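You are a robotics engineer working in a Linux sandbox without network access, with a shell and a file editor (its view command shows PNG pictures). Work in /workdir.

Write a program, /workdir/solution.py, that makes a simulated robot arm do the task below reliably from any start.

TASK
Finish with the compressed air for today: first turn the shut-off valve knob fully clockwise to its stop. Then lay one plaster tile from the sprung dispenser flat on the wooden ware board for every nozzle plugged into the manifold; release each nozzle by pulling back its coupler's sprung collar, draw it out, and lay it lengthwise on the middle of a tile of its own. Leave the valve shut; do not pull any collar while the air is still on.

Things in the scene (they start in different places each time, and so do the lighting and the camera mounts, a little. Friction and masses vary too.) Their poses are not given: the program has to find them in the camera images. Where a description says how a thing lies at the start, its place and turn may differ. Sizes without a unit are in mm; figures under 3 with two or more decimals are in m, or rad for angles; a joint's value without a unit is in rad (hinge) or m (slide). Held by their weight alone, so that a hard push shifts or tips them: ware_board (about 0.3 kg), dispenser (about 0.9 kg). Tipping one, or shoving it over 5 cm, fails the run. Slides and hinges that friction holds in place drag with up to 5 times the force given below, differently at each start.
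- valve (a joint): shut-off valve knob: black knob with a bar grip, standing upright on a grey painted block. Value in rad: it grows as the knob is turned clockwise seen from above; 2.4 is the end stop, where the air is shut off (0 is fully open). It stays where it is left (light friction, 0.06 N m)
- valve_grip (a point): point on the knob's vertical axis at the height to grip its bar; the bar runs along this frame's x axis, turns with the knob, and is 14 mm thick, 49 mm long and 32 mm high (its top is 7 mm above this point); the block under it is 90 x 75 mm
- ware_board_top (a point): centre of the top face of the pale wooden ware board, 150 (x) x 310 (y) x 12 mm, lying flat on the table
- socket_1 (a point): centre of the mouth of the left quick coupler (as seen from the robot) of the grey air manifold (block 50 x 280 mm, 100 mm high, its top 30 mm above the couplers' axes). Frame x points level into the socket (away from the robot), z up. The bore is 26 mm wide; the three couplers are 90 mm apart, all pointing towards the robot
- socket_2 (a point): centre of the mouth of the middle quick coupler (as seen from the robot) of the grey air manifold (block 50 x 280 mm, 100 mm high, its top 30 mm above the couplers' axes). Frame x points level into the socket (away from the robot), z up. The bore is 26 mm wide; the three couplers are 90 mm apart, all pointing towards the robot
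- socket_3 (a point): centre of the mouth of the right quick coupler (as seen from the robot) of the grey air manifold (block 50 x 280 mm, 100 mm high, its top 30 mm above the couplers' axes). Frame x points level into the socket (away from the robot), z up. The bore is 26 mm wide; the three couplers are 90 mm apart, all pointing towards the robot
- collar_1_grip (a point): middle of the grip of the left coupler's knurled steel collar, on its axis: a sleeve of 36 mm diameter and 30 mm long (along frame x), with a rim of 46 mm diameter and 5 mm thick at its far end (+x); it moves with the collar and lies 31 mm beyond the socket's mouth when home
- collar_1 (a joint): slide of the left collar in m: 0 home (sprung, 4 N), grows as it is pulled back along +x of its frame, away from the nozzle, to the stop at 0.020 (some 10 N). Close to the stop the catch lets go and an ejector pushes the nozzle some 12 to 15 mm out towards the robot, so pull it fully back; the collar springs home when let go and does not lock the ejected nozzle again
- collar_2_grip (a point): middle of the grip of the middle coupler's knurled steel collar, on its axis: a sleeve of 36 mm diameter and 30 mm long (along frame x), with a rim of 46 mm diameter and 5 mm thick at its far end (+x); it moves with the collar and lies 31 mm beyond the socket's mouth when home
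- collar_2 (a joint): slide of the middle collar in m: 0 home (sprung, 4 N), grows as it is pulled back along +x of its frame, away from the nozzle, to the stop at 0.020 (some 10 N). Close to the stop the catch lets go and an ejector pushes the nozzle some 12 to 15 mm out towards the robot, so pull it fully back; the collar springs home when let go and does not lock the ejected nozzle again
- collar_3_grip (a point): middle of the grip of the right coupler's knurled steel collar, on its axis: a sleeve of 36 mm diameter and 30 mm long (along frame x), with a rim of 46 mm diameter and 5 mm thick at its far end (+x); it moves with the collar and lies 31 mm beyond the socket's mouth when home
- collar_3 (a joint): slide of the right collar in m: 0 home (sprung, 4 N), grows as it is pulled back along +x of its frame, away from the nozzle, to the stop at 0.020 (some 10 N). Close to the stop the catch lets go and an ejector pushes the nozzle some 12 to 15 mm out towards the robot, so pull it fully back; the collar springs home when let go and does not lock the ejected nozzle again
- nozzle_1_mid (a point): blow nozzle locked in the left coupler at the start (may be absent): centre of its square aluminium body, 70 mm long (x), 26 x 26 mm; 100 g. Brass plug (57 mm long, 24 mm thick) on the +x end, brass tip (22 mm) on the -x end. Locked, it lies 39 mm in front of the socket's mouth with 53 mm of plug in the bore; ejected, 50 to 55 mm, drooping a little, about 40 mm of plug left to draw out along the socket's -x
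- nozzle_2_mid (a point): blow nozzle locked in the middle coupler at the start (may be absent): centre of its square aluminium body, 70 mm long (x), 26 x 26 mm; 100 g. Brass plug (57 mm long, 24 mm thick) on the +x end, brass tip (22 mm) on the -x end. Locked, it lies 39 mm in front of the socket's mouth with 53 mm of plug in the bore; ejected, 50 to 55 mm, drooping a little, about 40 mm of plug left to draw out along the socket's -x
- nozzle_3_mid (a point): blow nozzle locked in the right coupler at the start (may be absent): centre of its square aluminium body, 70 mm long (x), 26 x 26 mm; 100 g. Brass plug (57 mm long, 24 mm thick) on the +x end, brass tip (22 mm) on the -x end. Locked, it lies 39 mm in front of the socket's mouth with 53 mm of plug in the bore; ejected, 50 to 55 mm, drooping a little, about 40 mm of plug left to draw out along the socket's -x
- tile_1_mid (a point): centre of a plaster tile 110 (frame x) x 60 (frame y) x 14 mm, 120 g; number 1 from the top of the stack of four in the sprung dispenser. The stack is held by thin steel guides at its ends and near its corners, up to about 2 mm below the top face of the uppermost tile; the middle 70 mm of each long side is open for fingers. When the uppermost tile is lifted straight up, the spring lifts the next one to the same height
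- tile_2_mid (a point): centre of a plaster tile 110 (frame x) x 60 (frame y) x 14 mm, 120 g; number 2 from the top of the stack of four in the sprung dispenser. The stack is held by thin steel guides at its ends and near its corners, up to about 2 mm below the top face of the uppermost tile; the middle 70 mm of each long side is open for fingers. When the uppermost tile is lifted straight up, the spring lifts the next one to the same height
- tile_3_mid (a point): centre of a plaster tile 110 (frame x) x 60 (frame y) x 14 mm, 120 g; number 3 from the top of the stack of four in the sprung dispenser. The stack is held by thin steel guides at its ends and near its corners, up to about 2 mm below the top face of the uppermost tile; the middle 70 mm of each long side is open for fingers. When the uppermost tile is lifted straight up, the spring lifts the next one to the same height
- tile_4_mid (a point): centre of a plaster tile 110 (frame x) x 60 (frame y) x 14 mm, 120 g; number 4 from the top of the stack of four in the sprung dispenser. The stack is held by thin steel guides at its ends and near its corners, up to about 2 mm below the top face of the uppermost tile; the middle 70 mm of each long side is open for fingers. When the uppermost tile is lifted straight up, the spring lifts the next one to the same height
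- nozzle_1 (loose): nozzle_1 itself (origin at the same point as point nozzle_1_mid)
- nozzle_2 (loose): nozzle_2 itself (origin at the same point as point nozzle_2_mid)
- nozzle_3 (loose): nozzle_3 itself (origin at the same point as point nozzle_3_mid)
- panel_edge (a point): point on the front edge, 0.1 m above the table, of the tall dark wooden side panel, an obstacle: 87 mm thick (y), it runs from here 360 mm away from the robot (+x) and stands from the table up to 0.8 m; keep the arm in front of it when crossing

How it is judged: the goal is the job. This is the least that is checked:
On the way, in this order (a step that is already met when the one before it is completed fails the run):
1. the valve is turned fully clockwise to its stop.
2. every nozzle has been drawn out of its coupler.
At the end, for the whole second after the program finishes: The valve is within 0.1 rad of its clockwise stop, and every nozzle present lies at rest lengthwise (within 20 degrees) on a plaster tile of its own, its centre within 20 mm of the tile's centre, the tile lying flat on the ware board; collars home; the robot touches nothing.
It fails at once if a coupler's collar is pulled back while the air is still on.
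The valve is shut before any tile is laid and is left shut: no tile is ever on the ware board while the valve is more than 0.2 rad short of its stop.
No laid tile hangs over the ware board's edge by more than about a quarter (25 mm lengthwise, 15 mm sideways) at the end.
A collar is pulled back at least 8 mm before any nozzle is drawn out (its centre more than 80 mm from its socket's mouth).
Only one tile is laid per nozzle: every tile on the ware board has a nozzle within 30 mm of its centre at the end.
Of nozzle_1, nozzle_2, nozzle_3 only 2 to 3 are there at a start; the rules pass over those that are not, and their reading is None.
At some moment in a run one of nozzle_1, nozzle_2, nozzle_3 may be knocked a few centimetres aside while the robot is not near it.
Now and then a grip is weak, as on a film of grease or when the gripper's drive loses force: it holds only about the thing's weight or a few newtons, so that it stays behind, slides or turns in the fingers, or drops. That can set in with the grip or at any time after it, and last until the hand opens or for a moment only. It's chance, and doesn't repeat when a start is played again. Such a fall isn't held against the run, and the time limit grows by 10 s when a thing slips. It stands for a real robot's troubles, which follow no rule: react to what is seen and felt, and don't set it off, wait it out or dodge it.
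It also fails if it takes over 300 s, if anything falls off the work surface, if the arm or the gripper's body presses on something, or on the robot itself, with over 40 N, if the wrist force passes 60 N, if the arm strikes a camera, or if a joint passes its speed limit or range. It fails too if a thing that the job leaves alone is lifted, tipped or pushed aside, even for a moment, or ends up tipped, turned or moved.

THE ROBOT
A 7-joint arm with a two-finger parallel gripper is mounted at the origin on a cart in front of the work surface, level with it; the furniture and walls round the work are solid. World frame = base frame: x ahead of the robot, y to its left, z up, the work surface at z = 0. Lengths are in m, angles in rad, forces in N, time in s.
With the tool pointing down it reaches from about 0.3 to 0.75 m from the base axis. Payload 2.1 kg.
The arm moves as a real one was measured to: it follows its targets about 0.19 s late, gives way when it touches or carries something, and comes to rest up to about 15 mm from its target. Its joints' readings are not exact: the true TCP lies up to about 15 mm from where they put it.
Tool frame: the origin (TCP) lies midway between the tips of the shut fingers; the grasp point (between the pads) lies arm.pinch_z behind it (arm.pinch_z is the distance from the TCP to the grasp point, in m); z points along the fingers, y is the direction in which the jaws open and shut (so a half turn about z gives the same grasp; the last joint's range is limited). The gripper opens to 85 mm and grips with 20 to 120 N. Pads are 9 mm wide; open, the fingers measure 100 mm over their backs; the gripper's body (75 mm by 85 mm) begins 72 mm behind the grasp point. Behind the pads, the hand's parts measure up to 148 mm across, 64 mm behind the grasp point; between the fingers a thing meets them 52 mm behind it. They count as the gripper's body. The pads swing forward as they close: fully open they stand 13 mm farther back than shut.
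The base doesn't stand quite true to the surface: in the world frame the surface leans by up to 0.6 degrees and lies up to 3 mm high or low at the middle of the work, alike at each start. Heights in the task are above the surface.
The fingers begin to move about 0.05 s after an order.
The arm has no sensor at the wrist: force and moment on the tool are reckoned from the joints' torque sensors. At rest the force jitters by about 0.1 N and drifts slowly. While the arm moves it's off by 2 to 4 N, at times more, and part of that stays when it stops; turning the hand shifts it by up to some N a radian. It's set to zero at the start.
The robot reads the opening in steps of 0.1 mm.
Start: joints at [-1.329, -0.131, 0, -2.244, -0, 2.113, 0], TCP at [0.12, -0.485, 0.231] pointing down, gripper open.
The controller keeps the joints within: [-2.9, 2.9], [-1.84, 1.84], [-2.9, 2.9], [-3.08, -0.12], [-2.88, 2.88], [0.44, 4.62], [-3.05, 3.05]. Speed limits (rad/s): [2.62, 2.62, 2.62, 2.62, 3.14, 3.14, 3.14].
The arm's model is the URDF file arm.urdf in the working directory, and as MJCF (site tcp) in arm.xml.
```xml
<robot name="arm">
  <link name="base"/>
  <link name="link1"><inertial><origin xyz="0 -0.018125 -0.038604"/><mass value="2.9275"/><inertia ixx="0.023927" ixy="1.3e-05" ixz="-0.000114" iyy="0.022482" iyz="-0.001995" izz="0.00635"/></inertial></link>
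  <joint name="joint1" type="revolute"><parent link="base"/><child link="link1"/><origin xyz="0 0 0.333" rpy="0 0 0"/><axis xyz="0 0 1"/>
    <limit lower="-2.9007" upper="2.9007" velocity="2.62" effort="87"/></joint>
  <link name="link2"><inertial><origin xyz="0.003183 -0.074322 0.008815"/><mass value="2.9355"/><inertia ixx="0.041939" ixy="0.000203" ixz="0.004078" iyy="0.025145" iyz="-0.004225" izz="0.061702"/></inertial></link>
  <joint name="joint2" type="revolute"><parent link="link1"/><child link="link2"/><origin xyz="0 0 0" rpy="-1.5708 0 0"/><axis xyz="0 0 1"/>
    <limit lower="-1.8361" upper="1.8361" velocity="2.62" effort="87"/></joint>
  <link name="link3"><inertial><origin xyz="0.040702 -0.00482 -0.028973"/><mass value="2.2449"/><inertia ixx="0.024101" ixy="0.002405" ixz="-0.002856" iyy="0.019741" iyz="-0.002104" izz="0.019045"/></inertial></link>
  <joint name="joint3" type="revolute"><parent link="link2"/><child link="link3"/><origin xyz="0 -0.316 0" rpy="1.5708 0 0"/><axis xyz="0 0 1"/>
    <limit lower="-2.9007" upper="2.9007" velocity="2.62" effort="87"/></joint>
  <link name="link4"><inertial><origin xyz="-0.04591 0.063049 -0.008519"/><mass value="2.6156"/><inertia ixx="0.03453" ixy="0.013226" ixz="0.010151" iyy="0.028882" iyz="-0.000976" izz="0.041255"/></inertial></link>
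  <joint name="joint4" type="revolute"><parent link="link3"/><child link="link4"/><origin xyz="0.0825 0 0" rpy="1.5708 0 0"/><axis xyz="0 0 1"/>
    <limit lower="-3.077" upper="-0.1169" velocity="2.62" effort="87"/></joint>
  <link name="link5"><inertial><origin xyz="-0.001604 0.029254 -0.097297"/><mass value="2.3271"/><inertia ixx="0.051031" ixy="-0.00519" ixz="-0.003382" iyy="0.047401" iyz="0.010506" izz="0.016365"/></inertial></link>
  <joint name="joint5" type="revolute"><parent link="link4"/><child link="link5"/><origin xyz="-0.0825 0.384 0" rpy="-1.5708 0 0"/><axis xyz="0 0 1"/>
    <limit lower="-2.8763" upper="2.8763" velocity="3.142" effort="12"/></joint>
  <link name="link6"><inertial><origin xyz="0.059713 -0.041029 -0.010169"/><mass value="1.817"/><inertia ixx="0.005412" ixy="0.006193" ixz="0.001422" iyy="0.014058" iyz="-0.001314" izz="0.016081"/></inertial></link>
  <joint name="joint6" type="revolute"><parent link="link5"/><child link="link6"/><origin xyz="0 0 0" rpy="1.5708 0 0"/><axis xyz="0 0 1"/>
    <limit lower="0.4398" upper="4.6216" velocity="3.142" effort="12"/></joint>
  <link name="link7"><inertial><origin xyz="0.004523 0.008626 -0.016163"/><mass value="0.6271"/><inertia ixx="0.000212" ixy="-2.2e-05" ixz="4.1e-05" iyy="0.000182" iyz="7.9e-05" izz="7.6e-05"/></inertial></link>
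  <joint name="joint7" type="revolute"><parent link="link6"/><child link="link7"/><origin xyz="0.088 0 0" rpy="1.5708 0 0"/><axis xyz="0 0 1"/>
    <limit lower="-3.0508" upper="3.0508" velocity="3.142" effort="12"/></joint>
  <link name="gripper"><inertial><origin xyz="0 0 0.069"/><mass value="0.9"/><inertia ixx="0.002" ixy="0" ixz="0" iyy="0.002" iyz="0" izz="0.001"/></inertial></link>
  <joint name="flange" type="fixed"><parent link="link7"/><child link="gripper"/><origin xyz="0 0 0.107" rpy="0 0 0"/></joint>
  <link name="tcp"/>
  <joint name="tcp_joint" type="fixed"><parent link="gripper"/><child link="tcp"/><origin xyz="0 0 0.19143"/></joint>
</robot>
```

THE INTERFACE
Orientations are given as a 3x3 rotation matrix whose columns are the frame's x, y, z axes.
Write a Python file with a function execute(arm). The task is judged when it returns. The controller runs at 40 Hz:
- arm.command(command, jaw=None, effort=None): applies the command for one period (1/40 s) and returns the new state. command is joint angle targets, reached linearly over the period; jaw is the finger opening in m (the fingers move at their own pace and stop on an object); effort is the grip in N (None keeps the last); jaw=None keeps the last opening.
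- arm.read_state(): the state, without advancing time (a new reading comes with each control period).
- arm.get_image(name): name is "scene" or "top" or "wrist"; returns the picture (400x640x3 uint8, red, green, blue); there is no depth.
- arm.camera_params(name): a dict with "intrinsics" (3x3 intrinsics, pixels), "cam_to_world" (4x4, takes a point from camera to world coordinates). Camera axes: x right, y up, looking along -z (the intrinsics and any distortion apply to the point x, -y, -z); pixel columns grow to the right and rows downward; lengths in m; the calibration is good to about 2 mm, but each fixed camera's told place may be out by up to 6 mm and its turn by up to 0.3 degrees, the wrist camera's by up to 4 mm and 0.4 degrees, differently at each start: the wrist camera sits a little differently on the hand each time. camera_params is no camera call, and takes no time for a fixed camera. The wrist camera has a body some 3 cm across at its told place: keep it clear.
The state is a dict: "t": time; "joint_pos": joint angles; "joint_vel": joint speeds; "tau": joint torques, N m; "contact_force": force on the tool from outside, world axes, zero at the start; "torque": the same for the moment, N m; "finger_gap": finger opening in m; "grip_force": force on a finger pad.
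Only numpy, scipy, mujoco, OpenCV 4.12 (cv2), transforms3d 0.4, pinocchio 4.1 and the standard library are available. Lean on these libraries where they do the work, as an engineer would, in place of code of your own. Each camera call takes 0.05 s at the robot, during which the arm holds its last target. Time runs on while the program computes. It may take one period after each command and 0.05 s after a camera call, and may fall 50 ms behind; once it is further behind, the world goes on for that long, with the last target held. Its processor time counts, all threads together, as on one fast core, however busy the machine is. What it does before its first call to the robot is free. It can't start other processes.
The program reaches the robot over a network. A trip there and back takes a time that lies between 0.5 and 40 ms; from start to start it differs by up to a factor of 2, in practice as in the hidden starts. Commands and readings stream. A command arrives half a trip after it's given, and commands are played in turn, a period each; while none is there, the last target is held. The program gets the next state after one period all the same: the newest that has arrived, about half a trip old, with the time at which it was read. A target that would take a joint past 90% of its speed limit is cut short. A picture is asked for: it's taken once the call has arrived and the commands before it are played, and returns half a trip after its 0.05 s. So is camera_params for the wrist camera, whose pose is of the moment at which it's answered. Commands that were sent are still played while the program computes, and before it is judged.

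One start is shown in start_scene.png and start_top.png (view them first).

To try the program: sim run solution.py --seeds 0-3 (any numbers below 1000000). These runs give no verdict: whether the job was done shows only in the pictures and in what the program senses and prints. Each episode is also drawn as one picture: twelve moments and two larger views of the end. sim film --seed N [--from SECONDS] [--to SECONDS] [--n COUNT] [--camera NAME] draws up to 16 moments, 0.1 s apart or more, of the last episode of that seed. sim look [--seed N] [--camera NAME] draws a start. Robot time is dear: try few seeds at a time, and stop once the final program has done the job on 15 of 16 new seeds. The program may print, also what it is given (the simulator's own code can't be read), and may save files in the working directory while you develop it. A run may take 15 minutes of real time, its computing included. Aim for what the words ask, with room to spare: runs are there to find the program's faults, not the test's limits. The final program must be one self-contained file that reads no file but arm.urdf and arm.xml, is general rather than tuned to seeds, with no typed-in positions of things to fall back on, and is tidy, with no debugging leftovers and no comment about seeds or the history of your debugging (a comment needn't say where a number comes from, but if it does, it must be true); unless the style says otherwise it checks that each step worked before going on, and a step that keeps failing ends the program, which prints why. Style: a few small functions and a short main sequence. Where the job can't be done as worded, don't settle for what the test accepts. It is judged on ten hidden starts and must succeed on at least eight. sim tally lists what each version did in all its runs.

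View /workdir/start_scene.png

View /workdir/start_top.png

```bash
cd /workdir; ls -la; cat arm.xml; sim --help; nproc; python -V
```

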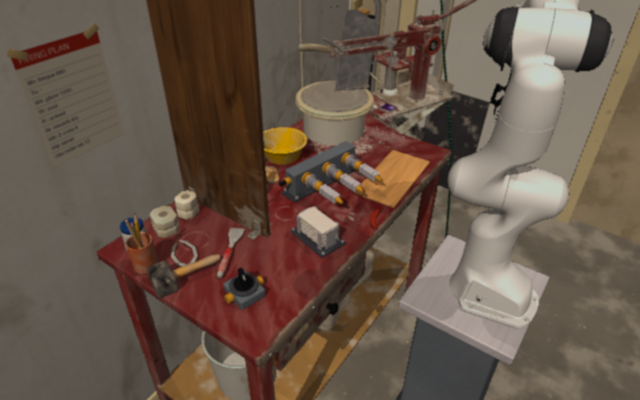

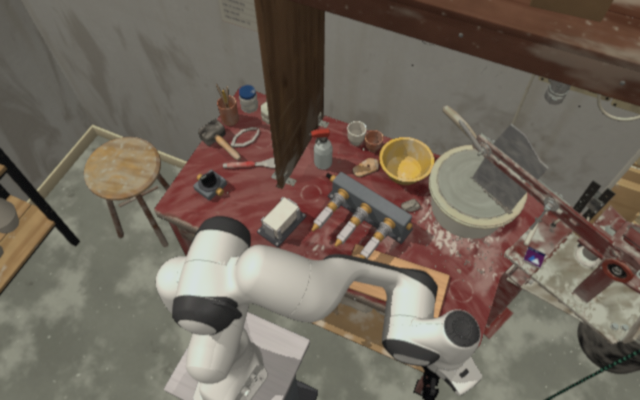

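```text
total 616
drwxr-xr-x  3 agent agent   4096 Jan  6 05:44 .
drwxr-xr-x 23 root  root    4096 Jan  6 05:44 ..
-rw-r--r--  1 agent agent   3549 Jan  1  1970 arm.urdf
-rw-r--r--  1 agent agent   2520 Jan  1  1970 arm.xml
drwxr-xr-x  2 agent agent   4096 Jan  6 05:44 pics
-rw-r--r--  1 agent agent 304925 Jan  1  1970 start_scene.png
-rw-r--r--  1 agent agent 300709 Jan  1  1970 start_top.png
<mujoco model="arm">
  <compiler angle="radian" eulerseq="XYZ"/>
  <worldbody>
    <body name="link1" pos="0 0 0.333" euler="0 0 0">
      <joint name="joint1" axis="0 0 1" range="-2.9007 2.9007" armature="0.254"/>
      <inertial pos="0 -0.018125 -0.038604" mass="2.9275" fullinertia="0.023927 0.022482 0.00635 1.3e-05 -0.000114 -0.001995"/>
      <body name="link2" pos="0 0 0" euler="-1.5708 0 0">
        <joint name="joint2" axis="0 0 1" range="-1.8361 1.8361" armature="0.169"/>
        <inertial pos="0.003183 -0.074322 0.008815" mass="2.9355" fullinertia="0.041939 0.025145 0.061702 0.000203 0.004078 -0.004225"/>
        <body name="link3" pos="0 -0.316 0" euler="1.5708 0 0">
          <joint name="joint3" axis="0 0 1" range="-2.9007 2.9007" armature="0.118"/>
          <inertial pos="0.040702 -0.00482 -0.028973" mass="2.2449" fullinertia="0.024101 0.019741 0.019045 0.002405 -0.002856 -0.002104"/>
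          <body name="link4" pos="0.0825 0 0" euler="1.5708 0 0">
            <joint name="joint4" axis="0 0 1" range="-3.077 -0.1169" armature="0.106"/>
            <inertial pos="-0.04591 0.063049 -0.008519" mass="2.6156" fullinertia="0.03453 0.028882 0.041255 0.013226 0.010151 -0.000976"/>
            <body name="link5" pos="-0.0825 0.384 0" euler="-1.5708 0 0">
              <joint name="joint5" axis="0 0 1" range="-2.8763 2.8763" armature="0.0643"/>
              <inertial pos="-0.001604 0.029254 -0.097297" mass="2.3271" fullinertia="0.051031 0.047401 0.016365 -0.00519 -0.003382 0.010506"/>
              <body name="link6" pos="0 0 0" euler="1.5708 0 0">
                <joint name="joint6" axis="0 0 1" range="0.4398 4.6216" armature="0.0464"/>
                <inertial pos="0.059713 -0.041029 -0.010169" mass="1.817" fullinertia="0.005412 0.014058 0.016081 0.006193 0.001422 -0.001314"/>
                <body name="link7" pos="0.088 0 0" euler="1.5708 0 0">
                  <joint name="joint7" axis="0 0 1" range="-3.0508 3.0508" armature="0.0324"/>
                  <inertial pos="0.004523 0.008626 -0.016163" mass="0.6271" fullinertia="0.000212 0.000182 7.6e-05 -2.2e-05 4.1e-05 7.9e-05"/>
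                  <body name="gripper" pos="0 0 0.107" euler="0 0 0">
                    <inertial pos="0 0 0.069" mass="0.9" diaginertia="0.002 0.002 0.001"/>
                    <site name="tcp" pos="0 0 0.19143"/>
                  </body>
                </body>
              </body>
            </body>
          </body>
        </body>
      </body>
    </body>
  </worldbody>
</mujoco>usage: sim [-h] {run,look,film,tally} ...

positional arguments:
  {run,look,film,tally}

options:
  -h, --help            show this help message and exit
4
Python 3.13.15
```

```bash
cd /workdir; sim run --help; sim look --help; sim film --help; sim tally --help; ls pics; sim look --seed 1; sim look --seed 1 --camera wrist; ls pics; python -c "import matplotlib; print(matplotlib.__version__)"; pip list 2>/dev/null
```

```text
usage: sim run [-h] [--seeds SEEDS] [--film] program

positional arguments:
  program

options:
  -h, --help     show this help message and exit
  --seeds SEEDS
  --film
usage: sim look [-h] [--seed SEED] [--camera CAMERA]

options:
  -h, --help       show this help message and exit
  --seed SEED
  --camera CAMERA
usage: sim film [-h] [--seed SEED] [--from START] [--to STOP] [--n N]
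                [--camera CAMERA]

options:
  -h, --help       show this help message and exit
  --seed SEED
  --from START
  --to STOP
  --n N
  --camera CAMERA
usage: sim tally [-h] [program]

positional arguments:
  program

options:
  -h, --help  show this help message and exit
picture: /workdir/pics/look_1.png
picture: /workdir/pics/look_2.png
look_1.png
look_2.png
Traceback (most recent call last):
  File "<string>", line 1, in <module>
    import matplotlib; print(matplotlib.__version__)
    ^^^^^^^^^^^^^^^^^
ModuleNotFoundError: No module named 'matplotlib'
```

View /workdir/pics/look_1.png

View /workdir/pics/look_2.png

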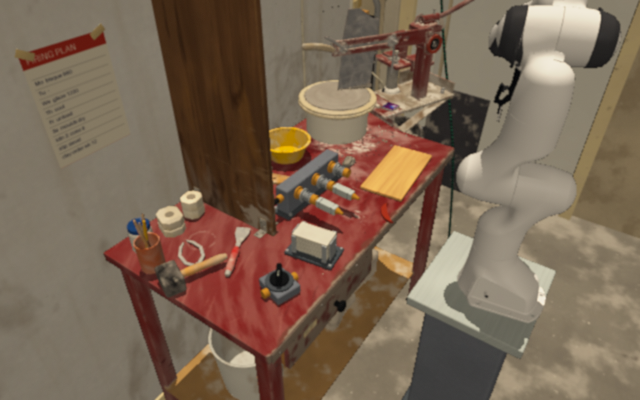

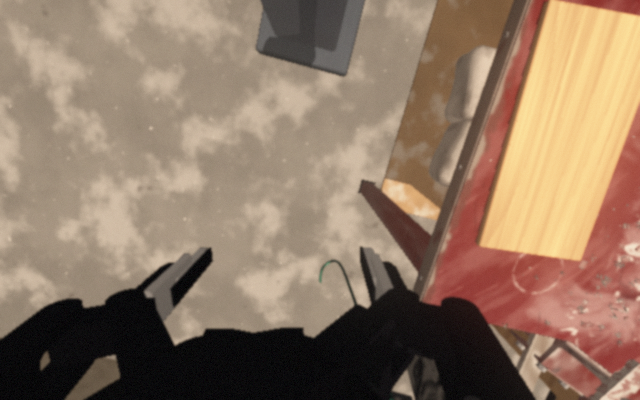

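```bash
cd /workdir; mkdir -p dev; cat > dev/p0.py <<'E'
import numpy as np, cv2, pickle
def execute(arm):
    np.set_printoptions(precision=4, suppress=True)
    print([a for a in dir(arm) if not a.startswith('_')], arm.pinch_z)
    s=arm.read_state(); print(s)
    for n in ['scene','top','wrist']:
        print(n, arm.camera_params(n))
E
sim run dev/p0.py --seeds 0
for s in 2 3 4 5 6 7 8 9 10 11 12 13; do sim look --seed $s --camera top; sim look --seed $s --camera scene; done; ls pics
```

```text
seed 0: ran (1.32 s)
  peaks (forces smoothed over 0.04 s; joint_speed as a share of its limit): {'wrist_N': 0.07, 'joint_speed': 0.0}
  printed:
    ['IKError', 'camera_params', 'command', 'get_image', 'pinch_z', 'read_state'] 0.0187
    {'t': 0.0, 'joint_pos': array([-1.329 , -0.1302,  0.    , -2.2447, -0.    ,  2.1126,  0.    ]), 'joint_vel': array([-0.0013,  0.0002, -0.0013,  0.0016,  0.0009,  0.0019, -0.001 ]), 'tau': array([  0.1541, -26.8731,   0.088 ,  23.2484,   0.679 ,   2.4128,
             0.0893]), 'contact_force': array([0., 0., 0.]), 'torque': array([-0.0016, -0.001 , -0.0024]), 'grip_force': 0.0, 'finger_gap': 0.08539799999999999}
    scene {'intrinsics': array([[483.0971,   0.    , 317.9687],
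           [  0.    , 483.0971, 191.8815],
           [  0.    ,   0.    ,   1.    ]]), 'cam_to_world': array([[-0.8441,  0.3099, -0.4375, -0.1546],
           [-0.536 , -0.5074,  0.6747,  0.9772],
           [-0.0129,  0.8041,  0.5944,  0.9638],
           [ 0.    ,  0.    ,  0.    ,  1.    ]])}
    top {'intrinsics': array([[533.3967,   0.    , 316.6043],
           [  0.    , 533.3967, 202.8957],
           [  0.    ,   0.    ,   1.    ]]), 'cam_to_world': array([[ 0.4096,  0.7919, -0.4529, -0.2393],
           [-0.9122,  0.3591, -0.1972, -0.3222],
           [ 0.0065,  0.494 ,  0.8695,  1.5649],
           [ 0.    ,  0.    ,  0.    ,  1.    ]])}
    wrist {'intrinsics': array([[293.8654,   0.    , 323.1748],
           [  0.    , 293.8654, 200.8289],
           [  0.    ,   0.    ,   1.    ]]), 'cam_to_world': array([[ 0.9707, -0.2324, -0.0606,  0.1218],
           [ 0.2401,  0.9403,  0.2413, -0.4134],
           [ 0.0009, -0.2488,  0.9686,  0.4027],
           [ 0.    ,  0.    ,  0.    ,  1.    ]])}
1 run
picture: /workdir/pics/look_3.png
picture: /workdir/pics/look_4.png
picture: /workdir/pics/look_5.png
picture: /workdir/pics/look_6.png
picture: /workdir/pics/look_7.png
picture: /workdir/pics/look_8.png
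picture: /workdir/pics/look_9.png
picture: /workdir/pics/look_10.png
picture: /workdir/pics/look_11.png
picture: /workdir/pics/look_12.png
picture: /workdir/pics/look_13.png
picture: /workdir/pics/look_14.png
picture: /workdir/pics/look_15.png
picture: /workdir/pics/look_16.png
picture: /workdir/pics/look_17.png
picture: /workdir/pics/look_18.png
picture: /workdir/pics/look_19.png
picture: /workdir/pics/look_20.png
picture: /workdir/pics/look_21.png
picture: /workdir/pics/look_22.png
picture: /workdir/pics/look_23.png
picture: /workdir/pics/look_24.png
picture: /workdir/pics/look_25.png
picture: /workdir/pics/look_26.png
look_1.png
look_10.png
look_11.png
look_12.png
look_13.png
look_14.png
look_15.png
look_16.png
look_17.png
look_18.png
look_19.png
look_2.png
look_20.png
look_21.png
look_22.png
look_23.png
look_24.png
look_25.png
look_26.png
look_3.png
look_4.png
look_5.png
look_6.png
look_7.png
look_8.png
look_9.png
```

```bash
cd /workdir; python -c "
import cv2,numpy as np
for k,(o,sl) in enumerate([(3,np.s_[90:350,140:540]),(4,np.s_[110:370,80:480])]):
    ims=[cv2.resize(cv2.imread(f'pics/look_{o+2*i}.png')[sl],None,fx=1.5,fy=1.5,interpolation=cv2.INTER_CUBIC) for i in range(12)]
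    cv2.imwrite(f'dev/m{k}.png',np.vstack([np.hstack(ims[3*r:3*r+3]) for r in range(4)]))
"
```

View /workdir/dev/m0.png

View /workdir/dev/m1.png

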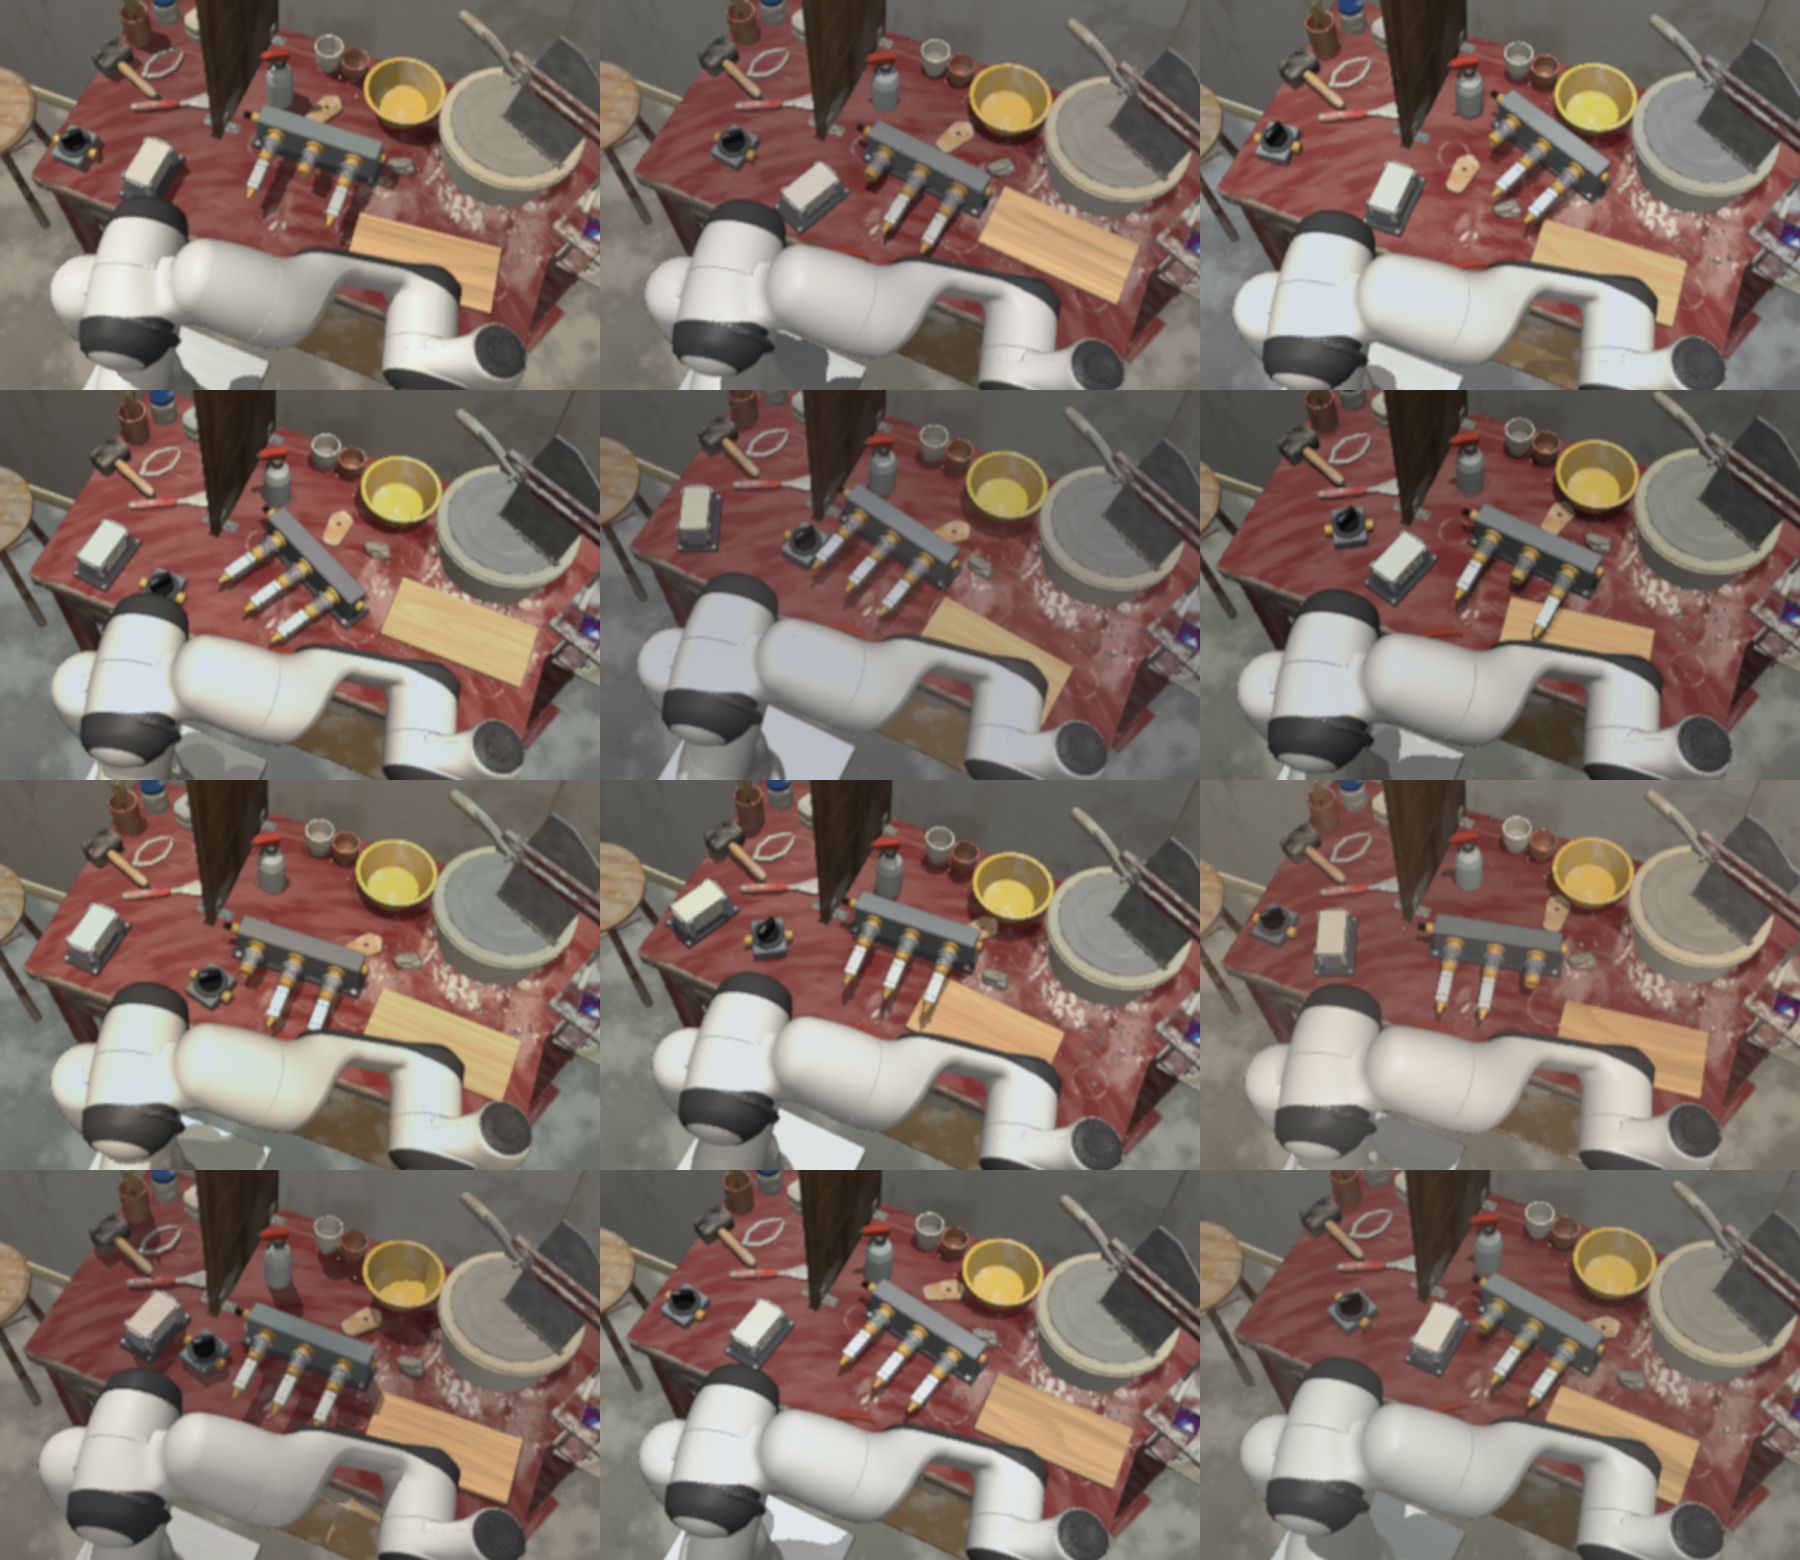

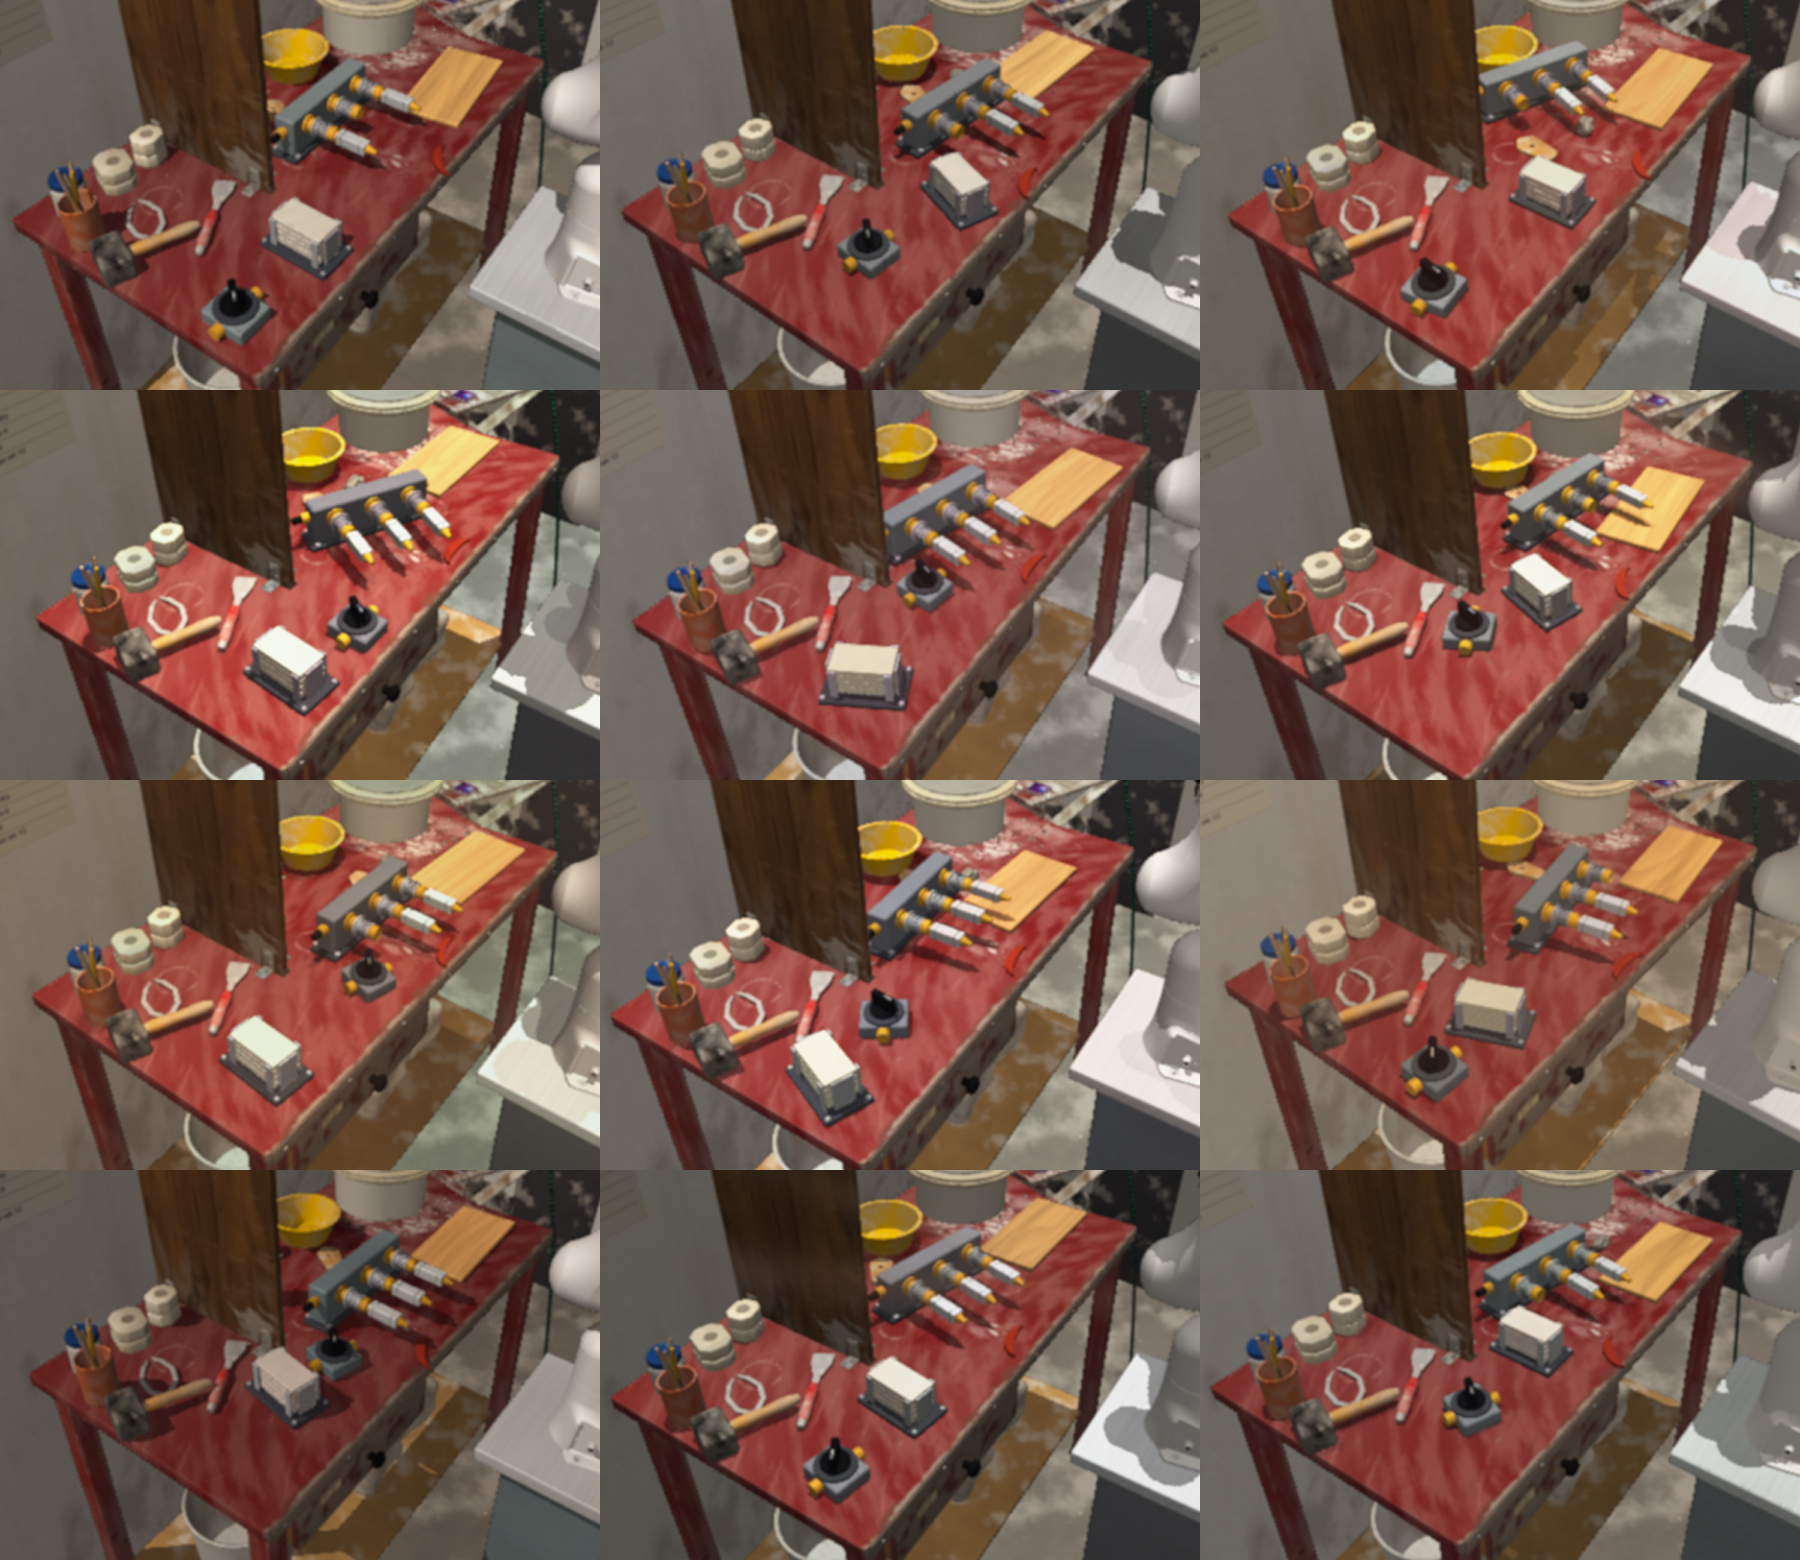

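```bash
cd /workdir; cat > dev/ortho0.py <<'E'
import cv2,numpy as np
cams={'scene':(np.array([[483.0971,0,317.9687],[0,483.0971,191.8815],[0,0,1]]),np.array([[-0.8441,0.3099,-0.4375,-0.1546],[-0.536,-0.5074,0.6747,0.9772],[-0.0129,0.8041,0.5944,0.9638],[0,0,0,1]])),
'top':(np.array([[533.3967,0,316.6043],[0,533.3967,202.8957],[0,0,1]]),np.array([[0.4096,0.7919,-0.4529,-0.2393],[-0.9122,0.3591,-0.1972,-0.3222],[0.0065,0.494,0.8695,1.5649],[0,0,0,1]]))}
out=[]
for n,(K,T) in cams.items():
    im=cv2.imread(f'start_{n}.png')
    xs=np.arange(1.0,0.15,-0.001); ys=np.arange(0.75,-0.75,-0.001)
    Y,X=np.meshgrid(ys,xs); P=np.stack([X,Y,0*X],-1)
    c=(P-T[:3,3])@T[:3,:3]*[1,-1,-1]; uv=c@K.T; uv=(uv[...,:2]/uv[...,2:]).astype(np.float32)
    o=cv2.remap(im,uv[...,0],uv[...,1],cv2.INTER_CUBIC)
    for x in np.arange(0.2,1,0.1): r=int((1-x)*1000); cv2.line(o,(0,r),(1500,r),(0,255,0),1); cv2.putText(o,f'{x:.1f}',(0,r),0,0.5,(0,255,255))
    for y in np.arange(-.7,.8,0.1): r=int((.75-y)*1000); cv2.line(o,(r,0),(r,850),(0,255,0),1); cv2.putText(o,f'{y:.1f}',(r,15),0,0.5,(0,255,255))
    out.append(o)
cv2.imwrite('dev/o.png',np.vstack(out))
E
python dev/ortho0.py; ls pics | tail -3; ls -la . 
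```

View /workdir/dev/o.png

```text
look_7.png
look_8.png
look_9.png
total 620
drwxr-xr-x  4 agent agent   4096 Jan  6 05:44 .
drwxr-xr-x 23 root  root    4096 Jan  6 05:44 ..
-rw-r--r--  1 agent agent   3549 Jan  1  1970 arm.urdf
-rw-r--r--  1 agent agent   2520 Jan  1  1970 arm.xml
drwxr-xr-x  2 agent agent   4096 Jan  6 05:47 dev
drwxr-xr-x  2 agent agent   4096 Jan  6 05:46 pics
-rw-r--r--  1 agent agent 304925 Jan  1  1970 start_scene.png
-rw-r--r--  1 agent agent 300709 Jan  1  1970 start_top.png
```

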